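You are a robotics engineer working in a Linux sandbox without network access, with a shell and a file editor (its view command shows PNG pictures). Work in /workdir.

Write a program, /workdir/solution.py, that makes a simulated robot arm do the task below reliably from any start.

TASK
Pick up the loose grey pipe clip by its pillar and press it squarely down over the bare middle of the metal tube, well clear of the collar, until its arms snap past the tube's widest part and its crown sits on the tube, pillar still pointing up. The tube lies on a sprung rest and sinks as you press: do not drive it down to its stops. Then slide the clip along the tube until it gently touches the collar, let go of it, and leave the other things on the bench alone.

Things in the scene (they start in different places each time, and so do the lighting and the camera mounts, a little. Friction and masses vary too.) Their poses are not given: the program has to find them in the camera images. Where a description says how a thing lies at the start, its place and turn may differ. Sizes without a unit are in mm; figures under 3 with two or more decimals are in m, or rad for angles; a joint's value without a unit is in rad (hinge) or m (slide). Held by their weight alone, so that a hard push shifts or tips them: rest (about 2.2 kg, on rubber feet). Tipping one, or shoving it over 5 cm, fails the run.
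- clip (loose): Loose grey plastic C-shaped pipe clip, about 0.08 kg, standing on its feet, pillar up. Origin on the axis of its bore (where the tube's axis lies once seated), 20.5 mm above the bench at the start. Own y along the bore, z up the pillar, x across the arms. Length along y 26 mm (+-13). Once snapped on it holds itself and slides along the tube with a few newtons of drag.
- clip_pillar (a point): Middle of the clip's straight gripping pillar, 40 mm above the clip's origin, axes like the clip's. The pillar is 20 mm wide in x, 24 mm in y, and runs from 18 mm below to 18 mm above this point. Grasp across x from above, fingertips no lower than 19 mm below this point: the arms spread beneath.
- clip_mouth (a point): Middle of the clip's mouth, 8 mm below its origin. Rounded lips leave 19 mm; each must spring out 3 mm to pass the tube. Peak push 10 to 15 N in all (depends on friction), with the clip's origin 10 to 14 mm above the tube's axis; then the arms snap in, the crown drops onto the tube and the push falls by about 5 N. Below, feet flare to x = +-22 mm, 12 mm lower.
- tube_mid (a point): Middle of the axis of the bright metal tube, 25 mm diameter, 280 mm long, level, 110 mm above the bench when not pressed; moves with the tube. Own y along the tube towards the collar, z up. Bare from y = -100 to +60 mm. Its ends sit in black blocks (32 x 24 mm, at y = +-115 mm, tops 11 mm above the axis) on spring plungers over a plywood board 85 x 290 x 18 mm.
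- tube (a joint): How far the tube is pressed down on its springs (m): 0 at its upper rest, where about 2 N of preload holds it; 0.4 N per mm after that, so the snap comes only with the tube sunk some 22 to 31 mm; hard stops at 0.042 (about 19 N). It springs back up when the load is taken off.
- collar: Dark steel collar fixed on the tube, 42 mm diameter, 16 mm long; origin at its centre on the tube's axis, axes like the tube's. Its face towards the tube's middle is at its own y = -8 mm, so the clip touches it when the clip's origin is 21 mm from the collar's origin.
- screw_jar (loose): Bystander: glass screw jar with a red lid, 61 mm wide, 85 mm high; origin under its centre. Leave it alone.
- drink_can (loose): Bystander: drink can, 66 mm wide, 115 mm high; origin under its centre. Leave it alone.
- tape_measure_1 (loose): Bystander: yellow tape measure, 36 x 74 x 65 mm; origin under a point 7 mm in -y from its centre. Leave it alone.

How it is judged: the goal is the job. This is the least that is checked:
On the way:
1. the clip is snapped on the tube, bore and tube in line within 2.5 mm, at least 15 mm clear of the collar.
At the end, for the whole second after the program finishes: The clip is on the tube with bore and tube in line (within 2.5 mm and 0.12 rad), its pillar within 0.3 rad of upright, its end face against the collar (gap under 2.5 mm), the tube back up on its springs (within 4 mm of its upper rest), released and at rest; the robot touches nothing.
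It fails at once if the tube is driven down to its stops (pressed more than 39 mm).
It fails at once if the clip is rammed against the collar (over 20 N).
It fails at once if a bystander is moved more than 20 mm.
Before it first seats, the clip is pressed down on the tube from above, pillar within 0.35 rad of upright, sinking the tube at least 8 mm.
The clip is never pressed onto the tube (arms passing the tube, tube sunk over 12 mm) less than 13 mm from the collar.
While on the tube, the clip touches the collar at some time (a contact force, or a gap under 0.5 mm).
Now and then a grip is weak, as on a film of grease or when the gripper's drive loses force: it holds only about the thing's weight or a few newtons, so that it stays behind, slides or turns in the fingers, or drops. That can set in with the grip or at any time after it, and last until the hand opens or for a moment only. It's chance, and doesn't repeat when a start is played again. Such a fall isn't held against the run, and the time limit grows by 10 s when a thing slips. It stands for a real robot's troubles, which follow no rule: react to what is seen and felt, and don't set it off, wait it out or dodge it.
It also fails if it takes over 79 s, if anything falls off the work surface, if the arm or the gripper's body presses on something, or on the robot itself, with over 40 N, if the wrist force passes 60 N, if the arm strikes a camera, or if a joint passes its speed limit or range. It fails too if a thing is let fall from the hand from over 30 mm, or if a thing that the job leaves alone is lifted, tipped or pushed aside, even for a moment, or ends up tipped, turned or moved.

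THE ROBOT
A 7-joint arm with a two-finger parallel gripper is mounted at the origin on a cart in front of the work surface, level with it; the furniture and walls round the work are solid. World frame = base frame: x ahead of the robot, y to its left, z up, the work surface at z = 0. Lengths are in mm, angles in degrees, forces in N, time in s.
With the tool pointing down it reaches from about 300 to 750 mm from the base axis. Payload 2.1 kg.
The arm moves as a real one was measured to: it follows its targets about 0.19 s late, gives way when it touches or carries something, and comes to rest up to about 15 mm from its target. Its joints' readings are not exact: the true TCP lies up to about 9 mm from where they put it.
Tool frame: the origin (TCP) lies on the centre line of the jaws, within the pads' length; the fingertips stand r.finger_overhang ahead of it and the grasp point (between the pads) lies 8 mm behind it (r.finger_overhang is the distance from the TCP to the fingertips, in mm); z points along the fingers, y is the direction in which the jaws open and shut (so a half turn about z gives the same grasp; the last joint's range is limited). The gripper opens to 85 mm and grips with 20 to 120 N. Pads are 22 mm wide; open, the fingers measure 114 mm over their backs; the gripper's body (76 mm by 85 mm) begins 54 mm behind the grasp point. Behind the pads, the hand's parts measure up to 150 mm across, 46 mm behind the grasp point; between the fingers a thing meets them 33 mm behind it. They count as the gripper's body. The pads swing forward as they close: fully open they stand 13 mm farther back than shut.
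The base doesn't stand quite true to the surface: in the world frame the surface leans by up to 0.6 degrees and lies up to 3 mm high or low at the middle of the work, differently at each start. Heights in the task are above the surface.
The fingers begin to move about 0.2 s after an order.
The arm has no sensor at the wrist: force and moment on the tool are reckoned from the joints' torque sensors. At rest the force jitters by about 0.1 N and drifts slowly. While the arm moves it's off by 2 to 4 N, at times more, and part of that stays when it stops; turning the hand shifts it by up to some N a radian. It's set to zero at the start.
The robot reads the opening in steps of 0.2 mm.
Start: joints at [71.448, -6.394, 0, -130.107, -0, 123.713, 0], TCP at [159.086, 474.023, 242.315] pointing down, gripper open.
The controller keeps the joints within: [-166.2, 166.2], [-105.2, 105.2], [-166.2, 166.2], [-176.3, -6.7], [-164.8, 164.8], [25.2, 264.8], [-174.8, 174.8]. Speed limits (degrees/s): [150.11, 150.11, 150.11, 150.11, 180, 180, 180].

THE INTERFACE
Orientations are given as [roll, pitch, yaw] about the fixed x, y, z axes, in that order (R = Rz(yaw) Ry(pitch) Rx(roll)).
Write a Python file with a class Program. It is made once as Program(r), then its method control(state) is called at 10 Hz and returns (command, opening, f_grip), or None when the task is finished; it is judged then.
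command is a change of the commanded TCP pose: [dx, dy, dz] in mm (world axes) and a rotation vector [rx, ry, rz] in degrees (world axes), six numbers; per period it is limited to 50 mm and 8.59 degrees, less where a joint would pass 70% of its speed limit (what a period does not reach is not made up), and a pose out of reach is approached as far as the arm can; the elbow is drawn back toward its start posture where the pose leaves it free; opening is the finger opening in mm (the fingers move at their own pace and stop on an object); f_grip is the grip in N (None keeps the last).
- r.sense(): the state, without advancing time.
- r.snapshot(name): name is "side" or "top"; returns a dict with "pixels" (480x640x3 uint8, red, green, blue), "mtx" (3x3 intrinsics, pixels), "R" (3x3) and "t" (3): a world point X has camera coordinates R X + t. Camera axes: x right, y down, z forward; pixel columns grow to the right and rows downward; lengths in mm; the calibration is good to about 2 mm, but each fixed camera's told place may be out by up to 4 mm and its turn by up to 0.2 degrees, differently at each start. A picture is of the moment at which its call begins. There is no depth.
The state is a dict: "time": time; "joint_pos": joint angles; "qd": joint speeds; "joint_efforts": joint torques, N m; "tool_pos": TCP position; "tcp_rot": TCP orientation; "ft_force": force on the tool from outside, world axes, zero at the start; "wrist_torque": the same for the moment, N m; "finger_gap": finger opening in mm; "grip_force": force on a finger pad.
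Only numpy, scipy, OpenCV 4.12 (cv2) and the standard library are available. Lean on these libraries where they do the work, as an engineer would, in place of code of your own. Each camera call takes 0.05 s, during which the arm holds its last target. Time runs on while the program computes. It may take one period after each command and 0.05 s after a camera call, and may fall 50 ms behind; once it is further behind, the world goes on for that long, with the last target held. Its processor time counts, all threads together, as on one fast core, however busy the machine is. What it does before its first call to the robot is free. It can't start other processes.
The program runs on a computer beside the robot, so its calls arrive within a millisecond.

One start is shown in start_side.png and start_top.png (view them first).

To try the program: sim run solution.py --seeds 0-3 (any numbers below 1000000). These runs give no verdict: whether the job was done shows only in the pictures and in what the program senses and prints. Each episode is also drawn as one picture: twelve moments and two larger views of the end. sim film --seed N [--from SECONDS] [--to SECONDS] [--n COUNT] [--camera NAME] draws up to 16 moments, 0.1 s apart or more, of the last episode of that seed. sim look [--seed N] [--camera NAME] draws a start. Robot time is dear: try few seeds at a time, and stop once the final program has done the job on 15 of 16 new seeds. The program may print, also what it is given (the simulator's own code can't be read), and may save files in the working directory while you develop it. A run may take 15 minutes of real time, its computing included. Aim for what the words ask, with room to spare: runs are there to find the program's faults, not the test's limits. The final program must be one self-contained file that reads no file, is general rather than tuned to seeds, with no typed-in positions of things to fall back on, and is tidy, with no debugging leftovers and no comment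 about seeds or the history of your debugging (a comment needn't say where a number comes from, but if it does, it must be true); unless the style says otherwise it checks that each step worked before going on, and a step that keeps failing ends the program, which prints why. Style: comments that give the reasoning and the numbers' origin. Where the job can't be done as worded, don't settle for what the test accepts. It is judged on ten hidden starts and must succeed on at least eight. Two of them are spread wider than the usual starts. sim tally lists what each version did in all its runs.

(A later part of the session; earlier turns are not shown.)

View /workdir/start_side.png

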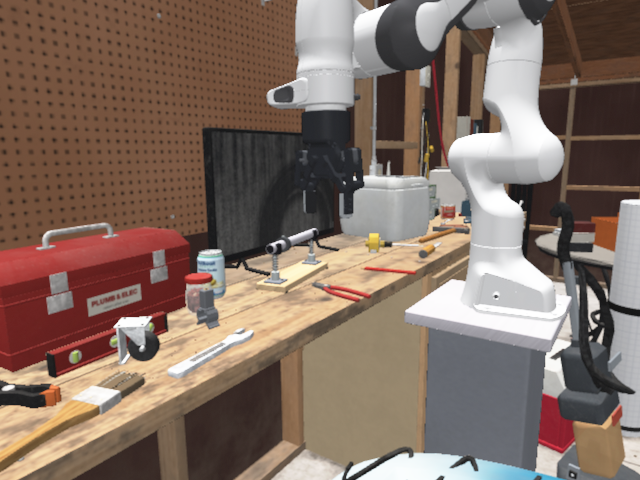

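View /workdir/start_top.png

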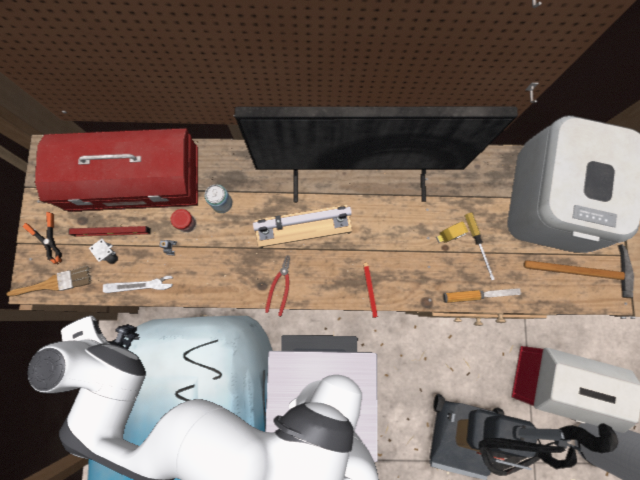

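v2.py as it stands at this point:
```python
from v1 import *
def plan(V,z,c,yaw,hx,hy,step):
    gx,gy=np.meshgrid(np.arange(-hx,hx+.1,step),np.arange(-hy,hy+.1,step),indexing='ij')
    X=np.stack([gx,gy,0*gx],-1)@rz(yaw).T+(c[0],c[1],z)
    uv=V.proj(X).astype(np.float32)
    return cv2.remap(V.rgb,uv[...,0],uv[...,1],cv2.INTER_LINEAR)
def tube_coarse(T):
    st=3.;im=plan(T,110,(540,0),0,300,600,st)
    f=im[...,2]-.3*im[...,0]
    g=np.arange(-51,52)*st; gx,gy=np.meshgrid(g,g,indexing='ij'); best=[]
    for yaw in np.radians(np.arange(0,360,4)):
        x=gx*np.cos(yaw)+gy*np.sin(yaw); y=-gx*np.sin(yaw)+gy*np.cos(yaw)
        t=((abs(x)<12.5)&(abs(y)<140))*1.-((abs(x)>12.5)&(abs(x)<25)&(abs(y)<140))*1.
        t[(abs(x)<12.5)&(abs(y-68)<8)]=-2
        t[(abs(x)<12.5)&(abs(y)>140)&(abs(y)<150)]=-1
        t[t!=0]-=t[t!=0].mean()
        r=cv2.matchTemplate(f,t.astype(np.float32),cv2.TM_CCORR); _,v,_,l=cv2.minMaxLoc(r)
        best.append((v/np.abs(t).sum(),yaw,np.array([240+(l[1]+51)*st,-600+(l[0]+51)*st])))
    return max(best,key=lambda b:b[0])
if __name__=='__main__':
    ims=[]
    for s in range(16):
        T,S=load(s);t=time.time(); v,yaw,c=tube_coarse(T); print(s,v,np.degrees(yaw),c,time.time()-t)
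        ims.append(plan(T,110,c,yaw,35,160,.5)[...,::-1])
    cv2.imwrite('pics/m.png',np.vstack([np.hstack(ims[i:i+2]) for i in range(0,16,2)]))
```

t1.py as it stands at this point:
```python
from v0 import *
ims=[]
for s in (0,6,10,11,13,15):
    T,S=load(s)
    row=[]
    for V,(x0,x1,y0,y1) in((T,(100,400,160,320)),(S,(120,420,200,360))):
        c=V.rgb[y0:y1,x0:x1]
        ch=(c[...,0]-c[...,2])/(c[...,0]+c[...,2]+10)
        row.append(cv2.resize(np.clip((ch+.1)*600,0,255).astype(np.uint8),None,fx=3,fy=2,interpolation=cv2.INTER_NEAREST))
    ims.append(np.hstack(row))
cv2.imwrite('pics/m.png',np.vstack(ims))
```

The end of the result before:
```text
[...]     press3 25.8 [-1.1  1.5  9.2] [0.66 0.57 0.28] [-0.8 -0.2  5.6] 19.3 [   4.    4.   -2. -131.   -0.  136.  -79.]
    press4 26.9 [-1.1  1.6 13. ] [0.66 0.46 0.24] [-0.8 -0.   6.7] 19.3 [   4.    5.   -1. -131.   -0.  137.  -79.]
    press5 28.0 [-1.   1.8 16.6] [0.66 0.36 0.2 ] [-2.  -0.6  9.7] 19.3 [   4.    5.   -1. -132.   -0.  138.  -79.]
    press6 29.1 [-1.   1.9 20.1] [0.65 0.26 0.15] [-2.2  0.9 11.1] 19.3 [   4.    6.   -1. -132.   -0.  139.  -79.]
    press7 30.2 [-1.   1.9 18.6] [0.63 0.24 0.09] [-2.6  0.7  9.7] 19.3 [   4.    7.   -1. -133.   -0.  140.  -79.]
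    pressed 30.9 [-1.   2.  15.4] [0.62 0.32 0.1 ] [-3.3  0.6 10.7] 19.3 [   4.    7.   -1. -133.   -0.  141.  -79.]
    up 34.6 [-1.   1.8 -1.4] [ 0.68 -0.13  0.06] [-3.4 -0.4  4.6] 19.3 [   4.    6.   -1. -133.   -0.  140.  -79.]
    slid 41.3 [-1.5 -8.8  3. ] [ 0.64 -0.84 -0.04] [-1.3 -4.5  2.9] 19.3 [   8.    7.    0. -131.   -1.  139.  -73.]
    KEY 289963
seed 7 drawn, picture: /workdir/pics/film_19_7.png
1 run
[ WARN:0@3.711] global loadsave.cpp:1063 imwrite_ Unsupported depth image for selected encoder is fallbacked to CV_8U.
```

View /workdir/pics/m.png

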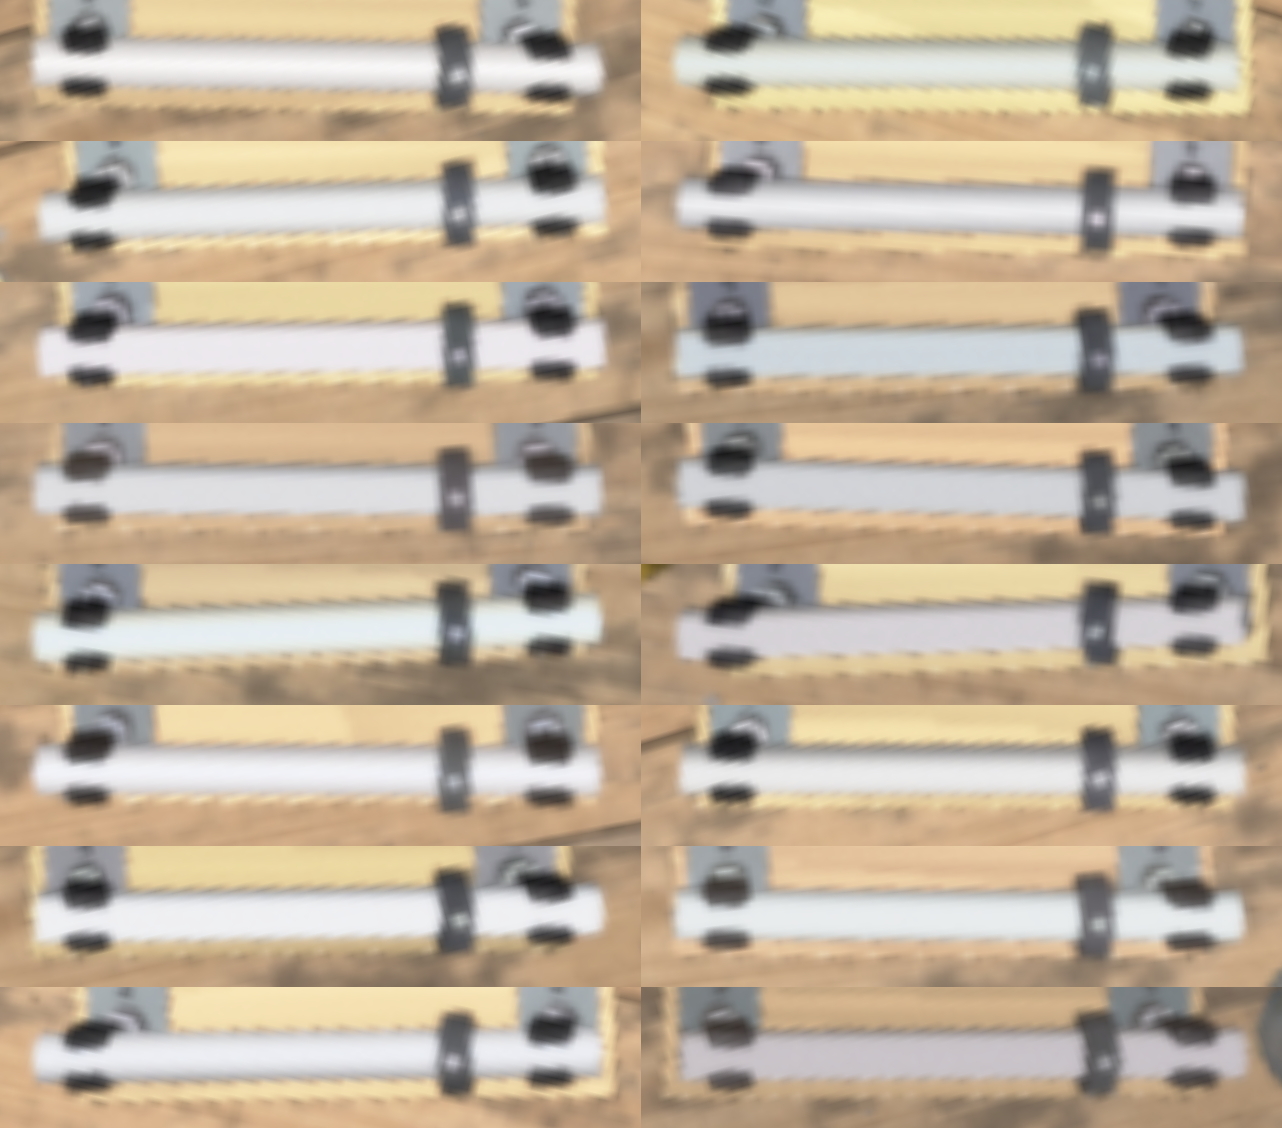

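```bash
cd /workdir; cat > sh.py <<'E'
from v2 import *
log,shots=pickle.load(open('data/s7_e.pkl','rb'))
ims=[]
for d in shots:
    if d['name'] not in('high','hover','low','grip','lift','over','over2','press5','pressed','slid'): continue
    row=[]
    for n in('top','side'):
        V=View(d[n]); u,v=V.proj(d['st']['tool_pos']-[0,0,10]).astype(int); h=50
        im=cv2.resize(d[n]['pixels'][v-h:v+h,u-h:u+h,::-1],None,fx=4,fy=4,interpolation=cv2.INTER_CUBIC)
        cv2.putText(im,d['name'],(5,20),0,.7,(0,255,0),2); row.append(im)
    ims.append(np.hstack(row))
cv2.imwrite('pics/m.png',np.vstack([np.hstack(ims[i:i+2]) for i in range(0,10,2)]))
np.set_printoptions(suppress=True,linewidth=200)
for l in log[::2]:
    if l['time']>20: print(round(l['time'],1),l['cp'].round(1),l['tool_pos'].round(1),l['ft_force'].round(1),l['wrist_torque'].round(2),round(l['grip_force'],1))
E
python3 sh.py
```

View /workdir/pics/m.png

View /workdir/pics/film_19_7.png

```text
20.0 [523.9  20.7 194.8] [518.7  23.1 193. ] [-0.7  0.8 -0.7] [0.07 0.05 0.01] 41.0
20.2 [527.2  21.6 191.8] [520.5  23.2 193.2] [ 0.   0.9 -1. ] [ 0.05 -0.05 -0.03] 41.0
20.4 [527.2  21.6 191.8] [524.   23.5 191.8] [-1.2  0.1 -0.4] [0.02 0.13 0.05] 41.0
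20.6 [527.2  21.6 191.8] [524.   23.6 190.8] [-0.7  0.1  0.4] [0.05 0.12 0.04] 41.0
20.8 [526.2  21.8 191.4] [524.1  23.6 190.9] [-0.8  0.   0.5] [0.05 0.14 0.05] 41.0
21.0 [525.1  21.9 191. ] [523.7  23.6 190.1] [-1.3 -0.   0. ] [0.02 0.19 0.08] 41.0
21.2 [525.1  21.9 191. ] [523.1  23.6 189. ] [-1.  -0.7  0.6] [-0.01  0.16  0.09] 41.0
21.4 [525.1  21.9 191. ] [523.   23.7 188.9] [-1.  -0.5  0.7] [-0.    0.17  0.07] 41.0
21.7 [525.1  21.9 189. ] [523.1  23.7 188.8] [-0.9 -0.5  0.6] [-0.    0.16  0.08] 41.0
21.9 [525.1  21.9 187. ] [522.6  23.7 187.8] [ 0.1 -0.2  0.2] [0.02 0.03 0.  ] 41.0
22.1 [525.1  21.9 185. ] [522.1  23.6 186.3] [-0.1 -0.2 -0.7] [-0.04  0.02  0.01] 41.0
22.3 [525.1  21.9 183. ] [521.9  23.6 184.5] [-0.3 -0.1  0.2] [0.02 0.07 0.01] 41.0
22.5 [525.1  21.9 181. ] [521.9  23.6 182.4] [-0.2  0.3 -0.1] [ 0.06  0.04 -0.01] 41.0
22.8 [525.1  21.9 179. ] [522.   23.6 180. ] [ 0.6  0.5 -0.2] [ 0.06 -0.04 -0.05] 41.0
23.0 [525.1  21.9 177. ] [522.   23.6 178.5] [0.1 0.3 0.2] [ 0.06  0.02 -0.01] 41.0
23.2 [525.1  21.9 175. ] [521.9  23.6 176.4] [ 0.   0.4 -0.4] [ 0.03  0.02 -0.01] 41.0
23.4 [525.1  21.9 173. ] [522.   23.5 174.3] [-1.1  0.3 -0.9] [0.02 0.13 0.05] 41.0
23.6 [525.1  21.9 171. ] [522.   23.5 172.4] [-0.5  0.4 -1.3] [-0.01  0.04  0.02] 41.0
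23.9 [525.1  21.9 169. ] [522.   23.5 170. ] [ 0.2  0.2 -1.5] [-0.05 -0.05 -0.03] 41.0
24.1 [525.1  21.9 167. ] [522.7  23.5 169.1] [-0.3  0.1 -0.9] [-0.06 -0.05  0.04] 41.1
24.3 [525.1  21.9 165. ] [523.5  23.4 167.9] [-0.2  0.5  0.2] [ 0.03 -0.09  0.01] 41.1
24.5 [525.1  21.9 163. ] [524.2  23.3 166.7] [-0.6 -0.7  1.1] [-0.14  0.06  0.05] 41.2
24.7 [525.1  21.9 161. ] [524.1  23.3 166.4] [-0.7 -0.6  1.7] [-0.11  0.08  0.05] 41.2
25.0 [525.1  21.9 159. ] [524.1  23.4 165.1] [-0.2 -0.9  2.9] [-0.11  0.07  0.01] 41.3
25.2 [525.1  21.9 157. ] [524.1  23.4 164. ] [-0.3 -0.3  4. ] [0.   0.14 0.  ] 41.4
25.4 [525.1  21.9 155. ] [524.1  23.4 162.7] [-0.3 -0.   5.2] [ 0.06  0.2  -0.02] 41.5
25.6 [525.1  21.9 153. ] [524.   23.4 161.4] [-0.8 -0.5  5.5] [0.   0.27 0.02] 41.5
25.8 [525.1  21.9 151. ] [524.   23.5 160.2] [-0.8 -0.2  5.6] [ 0.01  0.29 -0.01] 41.6
26.1 [525.1  21.9 149. ] [524.   23.5 158.9] [-1.6 -0.   5.3] [-0.    0.4   0.03] 41.7
26.3 [525.1  21.9 147. ] [524.   23.5 157.8] [-1.9  0.5  5.8] [0.06 0.45 0.02] 41.8
26.5 [525.1  21.9 145. ] [524.   23.5 156.5] [-1.4  0.4  6.2] [ 0.05  0.43 -0.02] 41.8
26.7 [525.1  21.9 143. ] [524.   23.6 155.2] [-0.9  0.3  6.2] [ 0.    0.37 -0.05] 41.9
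26.9 [525.1  21.9 141. ] [524.   23.6 154. ] [-0.8 -0.   6.7] [-0.04  0.4  -0.06] 41.9
27.2 [525.1  21.9 139. ] [524.1  23.6 152.7] [-1.2 -0.2  7.5] [-0.05  0.5  -0.03] 42.0
27.4 [525.1  21.9 137. ] [524.1  23.6 151.6] [-1.5 -0.2  7.5] [-0.06  0.52 -0.04] 42.1
27.6 [525.1  21.9 135. ] [524.1  23.7 150.2] [-1.9 -0.1  8.1] [-0.04  0.6  -0.04] 42.1
27.8 [525.1  21.9 133. ] [524.1  23.7 148.9] [-1.8 -0.9  9. ] [-0.11  0.64 -0.  ] 42.2
28.0 [525.1  21.9 131. ] [524.1  23.7 147.6] [-2.  -0.6  9.7] [-0.06  0.7  -0.03] 42.3
28.3 [525.1  21.9 129. ] [524.1  23.8 146.2] [-2.2 -0.3 10.5] [-0.01  0.76 -0.04] 42.3
28.5 [525.1  21.9 127. ] [524.1  23.8 145.1] [-2.6  0.3 11. ] [ 0.05  0.82 -0.04] 42.4
28.7 [525.1  21.9 125. ] [524.1  23.8 143.7] [-2.8  0.8 10.6] [ 0.06  0.86 -0.04] 42.4
28.9 [525.1  21.9 123. ] [524.1  23.8 142.4] [-2.8  0.6 11.2] [ 0.05  0.89 -0.05] 42.5
29.1 [525.1  21.9 121. ] [524.1  23.9 141.1] [-2.2  0.9 11.1] [ 0.06  0.82 -0.12] 42.5
29.4 [525.1  21.9 119. ] [524.1  23.9 139.6] [-2.6  0.6 11.5] [ 0.03  0.9  -0.08] 42.6
29.6 [525.1  21.9 117. ] [524.1  24.  138.4] [-3.4  0.6 12.3] [ 0.05  1.02 -0.05] 42.6
29.8 [525.1  21.9 115. ] [524.1  24.  136.9] [-3.9  0.4 12.6] [ 0.03  1.1  -0.02] 42.7
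30.0 [525.1  21.9 113. ] [524.2  24.1 135.2] [-3.5  0.8 12.6] [ 0.1   1.06 -0.06] 42.7
30.2 [525.1  21.9 111. ] [524.1  23.9 129.5] [-2.6  0.7  9.7] [ 0.07  0.73 -0.03] 43.4
30.5 [525.1  21.9 111. ] [524.2  23.9 126.4] [-3.1  0.5 10.8] [ 0.07  0.89 -0.03] 43.6
30.7 [525.1  21.9 111. ] [524.2  23.9 126.4] [-3.2  0.6 10.8] [ 0.1   0.91 -0.01] 43.6
30.9 [525.1  21.9 111. ] [524.2  23.9 126.4] [-3.3  0.6 10.7] [ 0.08  0.89 -0.02] 43.6
31.2 [525.1  21.9 113. ] [524.2  23.9 126.4] [-3.2  0.5 10.6] [ 0.08  0.88 -0.02] 43.6
31.4 [525.1  21.9 115. ] [524.1  23.9 126.4] [-3.2  0.5 10.7] [ 0.07  0.89 -0.02] 43.6
31.6 [525.1  21.9 117. ] [524.2  23.9 126.4] [-3.2  0.6 10.7] [ 0.07  0.89 -0.02] 43.6
31.8 [525.1  21.9 119. ] [524.2  23.9 126.7] [-4.3  0.7 10.4] [ 0.07  1.2  -0.02] 43.6
32.0 [525.1  21.9 121. ] [524.4  23.9 127. ] [-5.9  0.3 10.5] [ 0.03  1.68 -0.01] 43.6
32.2 [525.1  21.9 123. ] [524.5  23.9 127.4] [-6.6  0.4 10.4] [ 0.04  1.92 -0.03] 43.6
32.4 [525.1  21.9 125. ] [524.5  23.9 128.4] [-6.4  1.   9.4] [ 0.07  1.84 -0.06] 43.5
32.6 [525.1  21.9 127. ] [524.4  23.9 129.8] [-6.   0.6  9.1] [ 0.02  1.76 -0.05] 43.5
32.8 [525.1  21.9 129. ] [524.4  23.9 131.1] [-5.4 -0.1  8. ] [-0.09  1.62 -0.04] 43.5
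33.0 [525.1  21.9 131. ] [524.4  23.9 132.3] [-5.   0.4  6.9] [-0.08  1.51 -0.06] 43.5
33.2 [525.1  21.9 133. ] [524.3  23.9 133.5] [-4.2  0.3  7.2] [-0.03  1.37 -0.09] 43.4
33.4 [525.1  21.9 135. ] [524.3  23.8 134.8] [-3.5  0.2  6.9] [-0.03  1.26 -0.1 ] 43.4
33.6 [525.1  21.9 137. ] [524.3  23.8 136. ] [-3.6 -0.1  5.7] [-0.11  1.19 -0.07] 43.3
33.8 [525.1  21.9 139. ] [524.2  23.8 137.2] [-3.6 -0.4  5.4] [-0.14  1.14 -0.04] 43.2
34.0 [525.1  21.9 141. ] [524.2  23.8 138.4] [-3.3 -0.6  5.2] [-0.16  1.04 -0.03] 43.1
34.2 [525.1  21.9 141. ] [524.1  23.8 139.5] [-3.8 -0.5  5. ] [-0.11  1.08 -0.  ] 43.1
34.4 [525.1  21.9 141. ] [524.1  23.8 139.6] [-3.5 -0.3  4.7] [-0.12  1.03 -0.01] 43.0
34.6 [525.1  21.9 141. ] [524.1  23.8 139.6] [-3.4 -0.4  4.6] [-0.13  1.03 -0.02] 43.0
34.9 [525.4  23.9 141. ] [524.1  23.8 139.6] [-3.6 -1.1  4.6] [-0.31  1.04 -0.01] 43.0
35.1 [525.7  25.9 141. ] [524.1  23.9 139.6] [-3.4 -2.1  4.5] [-0.58  1.01 -0.02] 43.0
35.3 [526.   27.9 141. ] [524.1  24.  139.6] [-3.5 -3.   4.7] [-0.81  1.02 -0.01] 43.0
35.5 [526.2  29.9 141. ] [524.1  24.2 139.6] [-3.4 -3.8  4.7] [-1.03  1.   -0.01] 43.0
35.7 [526.5  31.9 141. ] [524.1  24.7 139.6] [-3.4 -3.9  4.7] [-1.05  0.93  0.01] 43.0
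35.9 [526.8  33.8 141. ] [524.4  26.2 139.9] [-3.3 -3.8  4.1] [-1.07  0.9   0.  ] 43.0
36.1 [527.1  35.8 141. ] [524.6  27.8 140.2] [-3.  -4.1  4.5] [-1.08  0.85  0.  ] 43.0
36.3 [527.3  37.8 141. ] [524.9  29.3 140.4] [-2.9 -3.7  4.7] [-1.03  0.85 -0.02] 42.9
36.5 [527.6  39.8 141. ] [525.1  30.9 140.7] [-2.7 -3.9  4.7] [-1.04  0.81 -0.01] 42.9
36.7 [527.9  41.8 141. ] [525.3  32.4 141. ] [-2.6 -3.8  4.4] [-1.04  0.78 -0.02] 42.9
36.9 [528.2  43.7 141. ] [525.6  33.9 141.2] [-3.2 -3.7  4.3] [-1.03  0.83  0.02] 42.9
37.1 [528.5  45.7 141. ] [525.8  35.4 141.5] [-2.1 -3.8  3.8] [-1.07  0.65 -0.05] 42.9
37.3 [528.7  47.7 141. ] [526.1  37.3 141.8] [-2.1 -4.4  4.3] [-1.12  0.65 -0.01] 42.9
37.5 [529.   49.7 141. ] [526.4  39.2 142.2] [-2.2 -2.9  3.9] [-0.96  0.63 -0.04] 42.9
37.7 [529.3  51.7 141. ] [526.7  41.1 142.6] [-1.5 -3.2  2.6] [-1.07  0.48 -0.06] 42.8
37.9 [529.6  53.6 141. ] [526.9  43.  142.9] [-1.5 -3.8  2.4] [-1.14  0.44 -0.04] 42.8
38.1 [529.9  55.6 141. ] [527.2  44.9 143.3] [-1.6 -3.4  3.1] [-1.05  0.45 -0.04] 42.8
38.3 [530.1  57.6 141. ] [527.5  46.8 143.7] [-2.  -3.2  3.5] [-1.    0.48 -0.01] 42.8
38.5 [530.4  59.6 141. ] [527.8  48.7 144. ] [-1.7 -3.9  3. ] [-1.1   0.43 -0.01] 42.8
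38.7 [530.7  61.6 141. ] [528.1  50.6 144. ] [-0.5 -3.7  3.5] [-1.04  0.31 -0.07] 42.8
38.9 [531.   63.5 141. ] [528.5  52.6 143.9] [-1.2 -3.2  3.4] [-1.    0.39 -0.05] 42.8
39.1 [531.2  65.5 141. ] [528.8  54.6 143.9] [-0.6 -3.6  3.7] [-1.04  0.33 -0.07] 42.8
39.3 [531.5  67.5 141. ] [529.2  56.6 143.9] [-1.5 -3.8  3.2] [-1.09  0.4  -0.01] 42.8
39.5 [531.8  69.5 141. ] [529.5  58.5 144. ] [-1.3 -3.7  3.6] [-1.05  0.38 -0.03] 42.8
39.7 [532.1  71.5 141. ] [529.9  60.5 144. ] [-1.5 -4.2  4.2] [-1.07  0.42  0.01] 42.8
39.9 [532.4  73.4 141. ] [530.2  62.5 144. ] [-2.  -4.   4.2] [-1.05  0.48  0.02] 42.8
40.1 [532.6  75.4 141. ] [530.5  64.4 144. ] [-1.2 -3.5  3.7] [-1.02  0.36 -0.04] 42.8
40.3 [532.9  77.4 141. ] [530.9  66.4 144. ] [-1.1 -3.5  3.5] [-1.02  0.34 -0.05] 42.8
40.5 [533.2  79.4 141. ] [531.2  68.4 144. ] [-1.4 -4.4  3.1] [-1.16  0.35  0.  ] 42.8
40.7 [533.5  81.4 141. ] [531.6  70.3 144.1] [-1.  -4.1  3.1] [-1.13  0.3  -0.03] 42.8
40.9 [533.5  81.4 141. ] [531.9  72.1 144.1] [-1.1 -4.   3.2] [-1.11  0.31 -0.02] 42.8
41.1 [533.5  81.4 141. ] [532.   72.5 144. ] [-1.3 -4.4  3. ] [-1.15  0.33  0.01] 42.8
41.3 [533.5  81.4 141. ] [532.   72.6 144. ] [-1.3 -4.5  2.9] [-1.18  0.32  0.01] 42.8
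```

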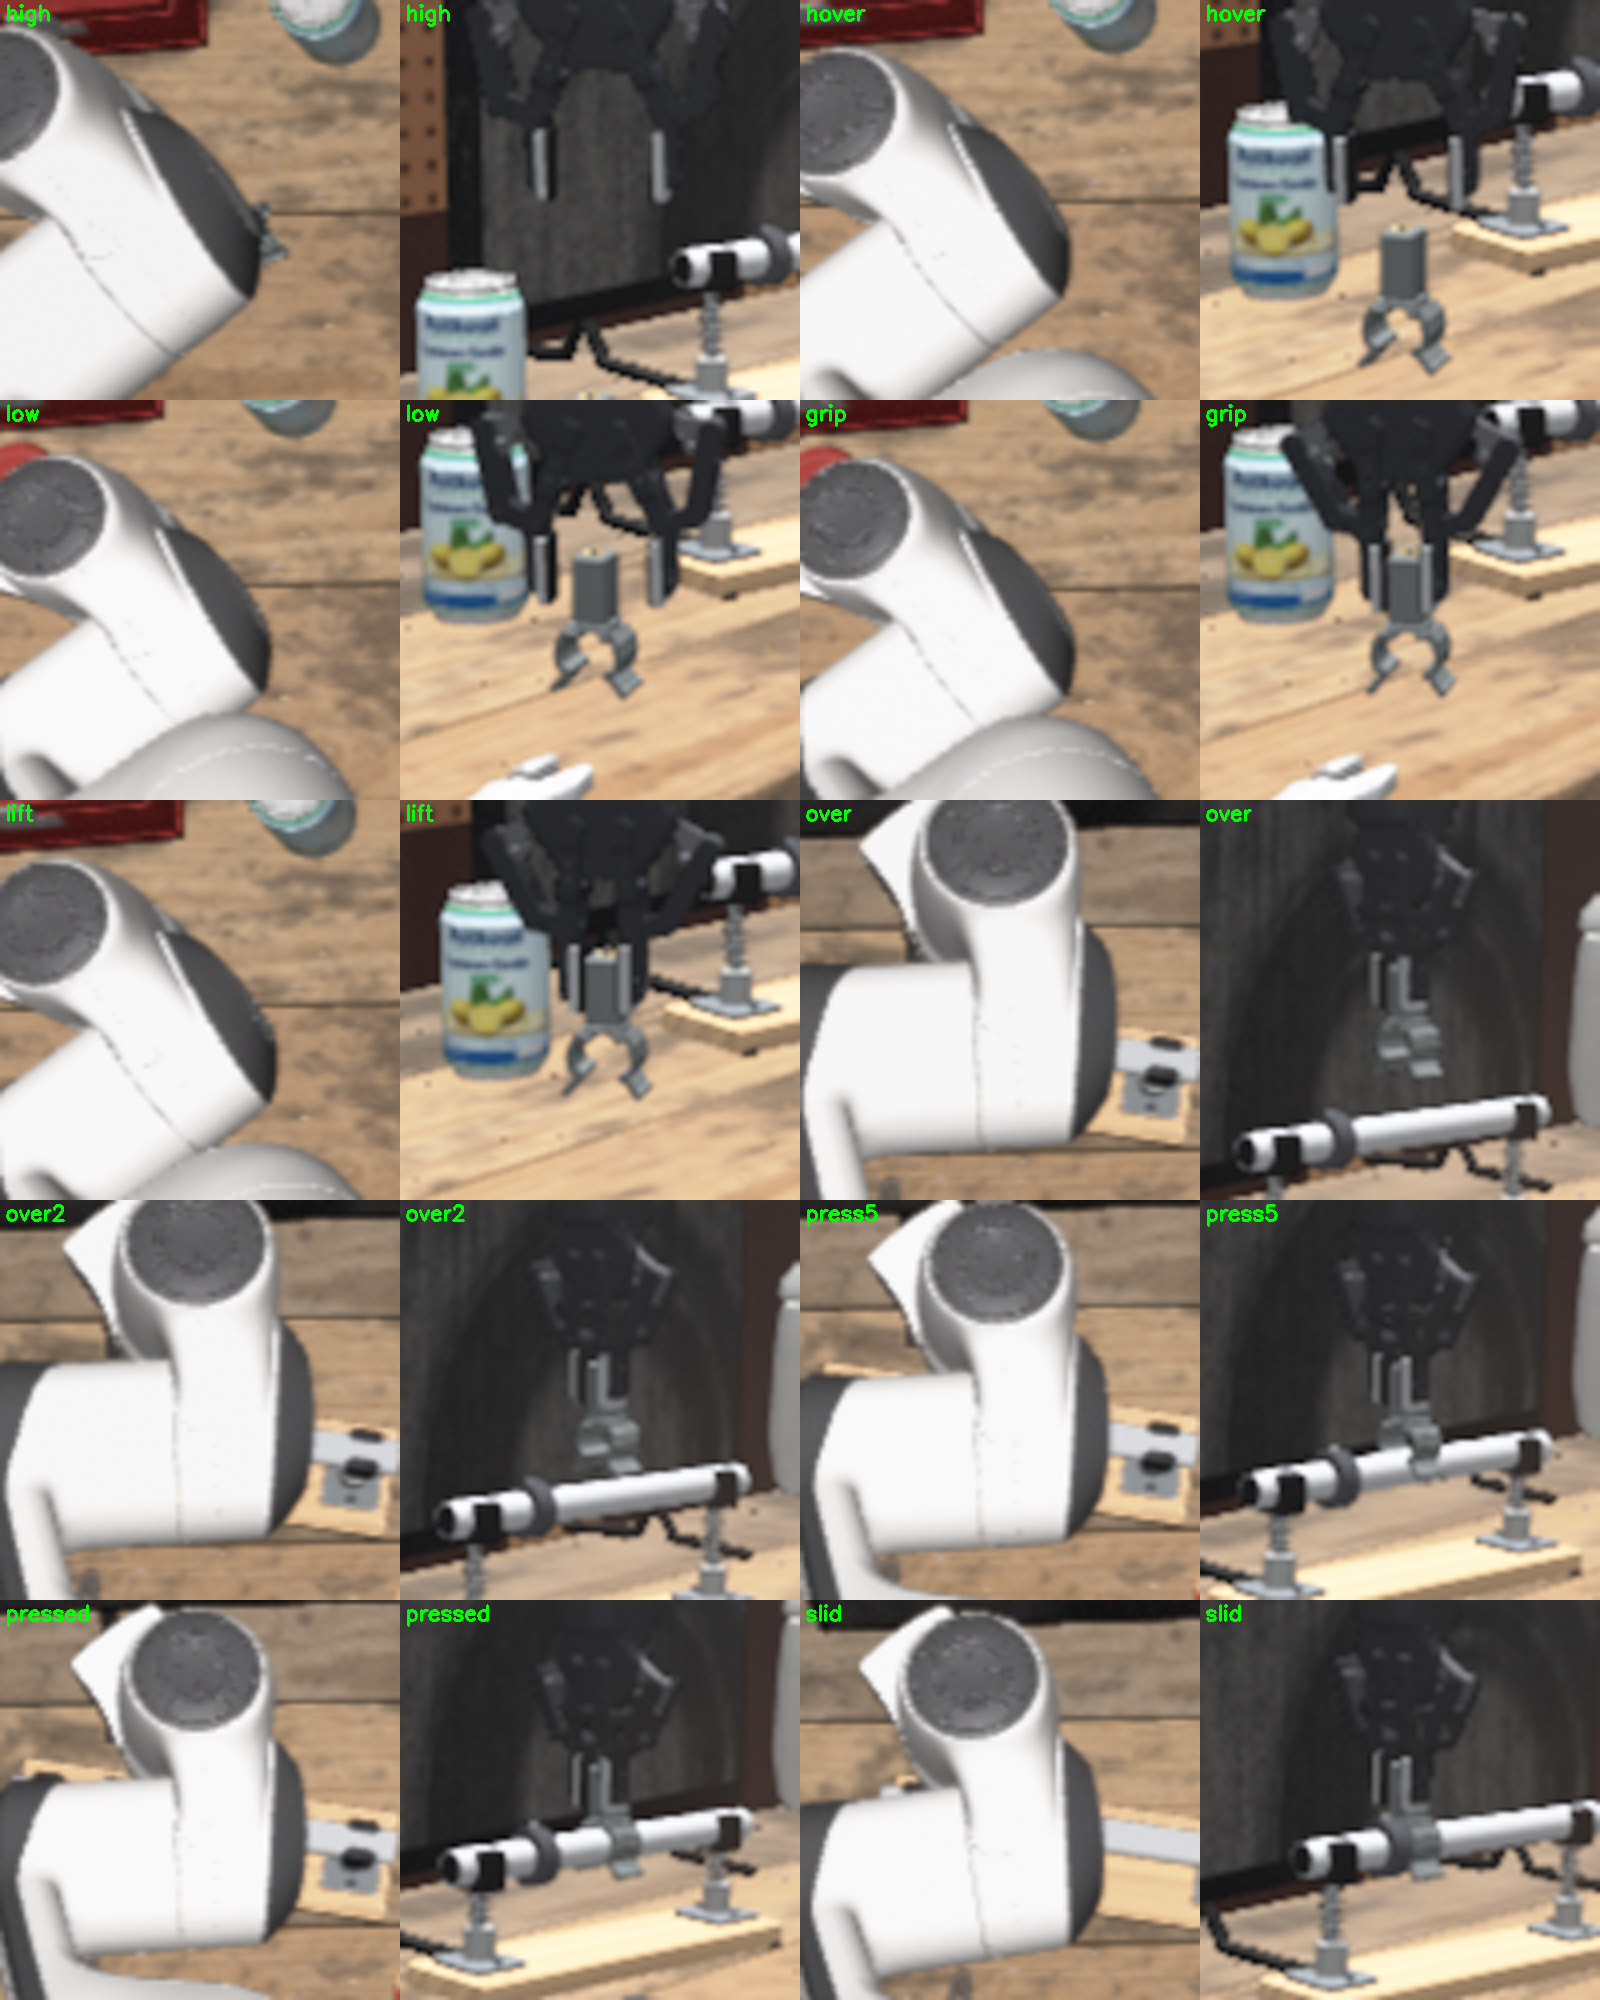

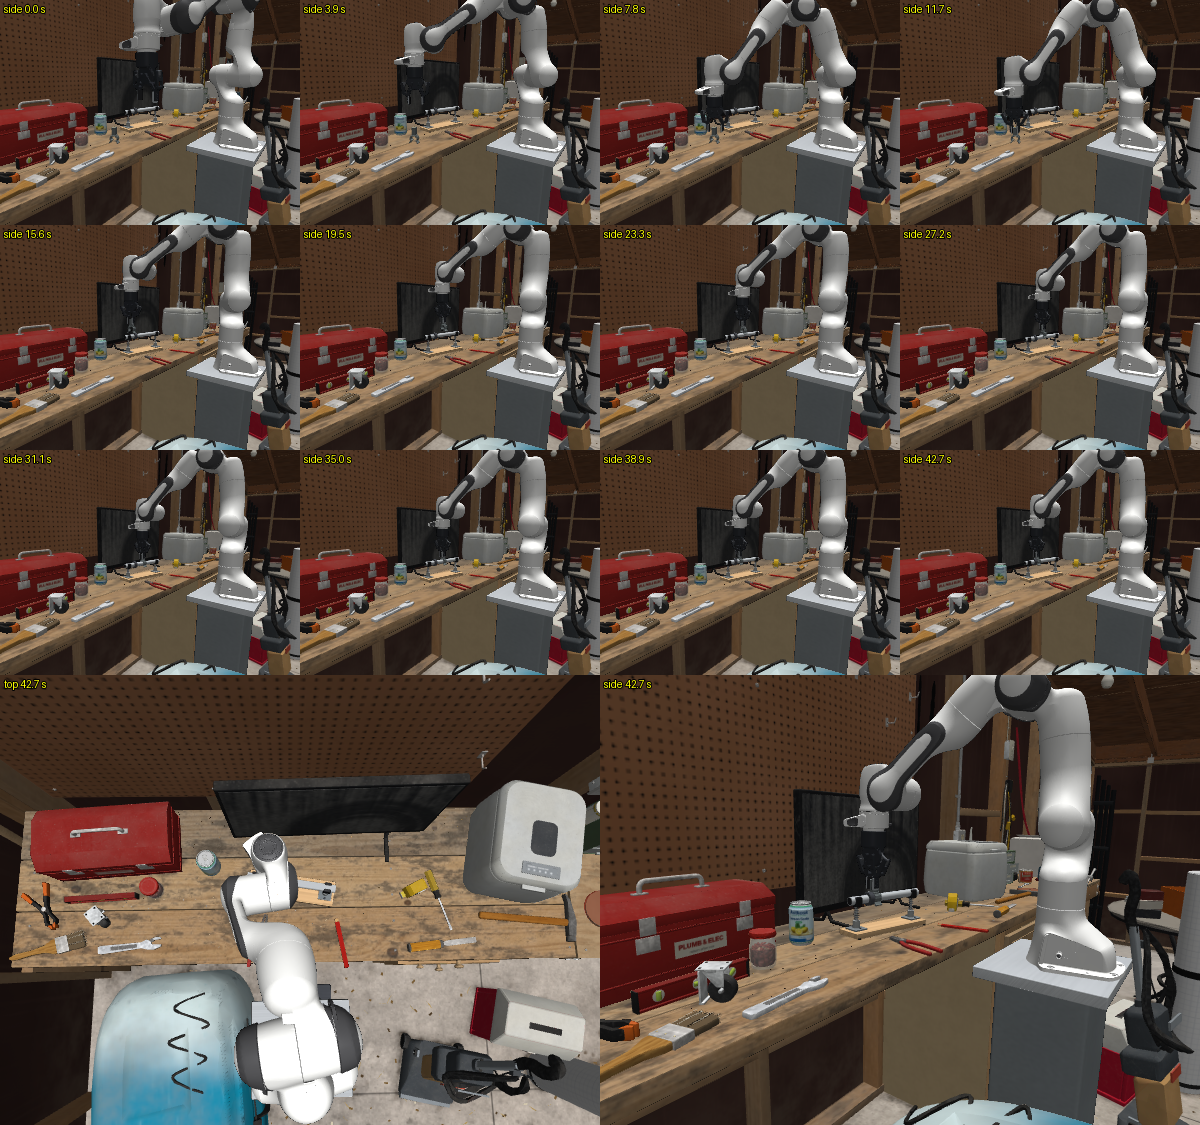

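```bash
cd /workdir; cat > cap.py <<'E'
from v2 import *
def samp(V,X):
    uv=V.proj(X).astype(np.float32); return cv2.remap(V.rgb,uv[...,0],uv[...,1],cv2.INTER_LINEAR).mean(-1)
def cap(V,st,h,r0=36,show=None):
    R=Rot.from_euler('xyz',st['tcp_rot'],degrees=True).as_matrix(); c=st['tool_pos']-h*R[:,2]
    g=np.arange(-70,71.);gx,gy=np.meshgrid(g,g,indexing='ij')
    ex=np.cross([0,1,0],-R[:,2]);ey=np.cross(-R[:,2],ex)
    im=samp(V,c+gx[...,None]*ex+gy[...,None]*ey)
    rr=np.hypot(gx,gy)[25:-25,25:-25]; t=((rr>r0)&(rr<r0+4))*1.-((rr<r0)&(rr>r0-4))*1.
    l=cv2.minMaxLoc(cv2.matchTemplate(im,t.astype(np.float32),cv2.TM_CCOEFF))[3]
    o=np.array([l[1]-25.,l[0]-25.])
    a=np.arange(48)*np.pi/24; d=np.c_[np.cos(a),np.sin(a)]; r=np.arange(r0-6,r0+6,.25)
    xy=o+d[:,None]*r[:,None]; p=samp(V,c+xy[...,:1]*ex+xy[...,1:]*ey)
    gr=np.gradient(cv2.GaussianBlur(p,(0,0),3,sigmaY=.01),axis=1); e=r[gr.argmax(1)]
    f=least_squares(lambda x:d@x[:2]+x[2]-e,[0,0,r0],loss='soft_l1',f_scale=.5)
    return o+f.x[:2],f.x[2],np.median(abs(f.fun)),im
if __name__=='__main__':
    np.set_printoptions(precision=1,suppress=True)
    ims=[]
    for h in (340,350,360):
        o=[]
        for s in range(16):
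            d=pickle.load(open(f'data/s{s}.pkl','rb')); r=cap(View(d['top']),d['state'],h); o.append(np.r_[r[0],r[1:3]])
            if h==350: ims.append(r[3])
        print(h,np.mean(o,0),np.std(o,0))
    print(np.array(o))
    log,shots=pickle.load(open('data/s7_e.pkl','rb'))
    for d in shots[:16]:
        print(d['name'],*[np.r_[cap(View(d['top']),d['st'],h)[:3]] for h in(340,350,360)]); ims.append(cap(View(d['top']),d['st'],350)[3])
    cv2.imwrite('pics/m.png',np.vstack([np.hstack(ims[i:i+8]) for i in range(0,32,8)]).astype(np.uint8))
E
python3 cap.py
```

View /workdir/pics/m.png

```text
340 [-1.8  8.1 35.9  1. ] [2.5 2.  0.3 0.2]
350 [-0.7  3.  36.   1. ] [2.5 1.9 0.4 0.2]
360 [ 0.3 -2.2 36.   1.1] [2.4 1.9 0.4 0.3]
[[ 4.  -2.  35.6  0.7]
 [-1.2 -0.6 35.3  0.6]
 [ 2.8 -0.6 36.8  1.2]
 [ 0.2 -5.4 35.8  0.9]
 [ 0.2 -1.7 35.4  0.6]
 [ 1.2 -2.9 36.2  1. ]
 [-1.9 -3.8 36.1  1.3]
 [-3.3 -4.9 35.9  0.8]
 [-0.  -4.1 36.1  1.1]
 [ 3.7 -0.6 35.8  1.4]
 [ 1.3 -2.2 36.2  1. ]
 [-4.2 -4.8 35.5  1.1]
 [ 0.1 -1.2 36.1  1.2]
 [ 3.9 -0.3 36.9  1.1]
 [-2.6  1.4 35.7  1.8]
 [ 0.4 -2.1 36.1  1.7]]
start [-5.7  4.6 35.3  0.9] [-4.5 -0.6 35.3  1.3] [-3.3 -4.9 35.9  0.8]
high [-1.2  4.9 35.3  0.9] [-3.5  0.9 35.   0.9] [-5.7 -2.8 34.8  0.7]
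hover [-2.5  4.  33.9  0.8] [-3.9  1.3 34.4  1.2] [-4.7 -2.  34.9  1.1]
low [ 0.1  7.4 37.1  1.5] [-1.8  4.4 37.   1.7] [-3.8  1.  36.5  1.8]
grip [-0.2  7.6 37.2  1.5] [-2.1  3.9 36.6  2.3] [-4.1  0.6 36.2  2.2]
lift [-3.2  4.  33.7  1. ] [-4.8  1.3 33.7  1.2] [-4.8 -0.2 35.3  1.3]
over [ 2.5  1.3 36.   1.5] [-0.4  0.9 35.9  1.6] [-3.7  0.8 35.5  1.5]
over2 [ 2.6  1.7 36.   1.7] [ 0.2  1.7 36.3  1.8] [-2.6  1.3 36.3  1.5]
press0 [ 2.3  1.4 35.7  1.2] [-0.8  1.  35.5  1.2] [-3.6  0.5 35.5  1.4]
press1 [ 2.5  1.6 35.9  1.3] [-0.3  1.2 35.8  1.4] [-3.6  1.1 35.4  1.3]
press2 [ 2.9  1.8 36.2  1.6] [ 0.8  1.5 36.5  1.7] [-12.4   5.9  34.8   1.7]
press3 [ 2.   1.8 35.4  1.6] [-0.1  1.5 35.8  1.7] [-3.5  1.5 35.2  1.8]
press4 [ 0.8  2.  34.6  1.2] [-0.9  1.6 35.2  1.7] [-3.   1.4 35.5  1.3]
press5 [ 0.9  2.1 34.6  1.5] [ 0.2  1.1 35.9  1.8] [-2.8  1.1 35.4  1.8]
press6 [ 2.8  1.6 35.8  1.7] [-0.2  1.6 35.5  1.7] [-2.8  1.2 35.3  2. ]
press7 [ 1.9  1.6 35.2  1.7] [-0.3  1.3 35.4  1.5] [-11.6   5.7  35.2   2.1]
```

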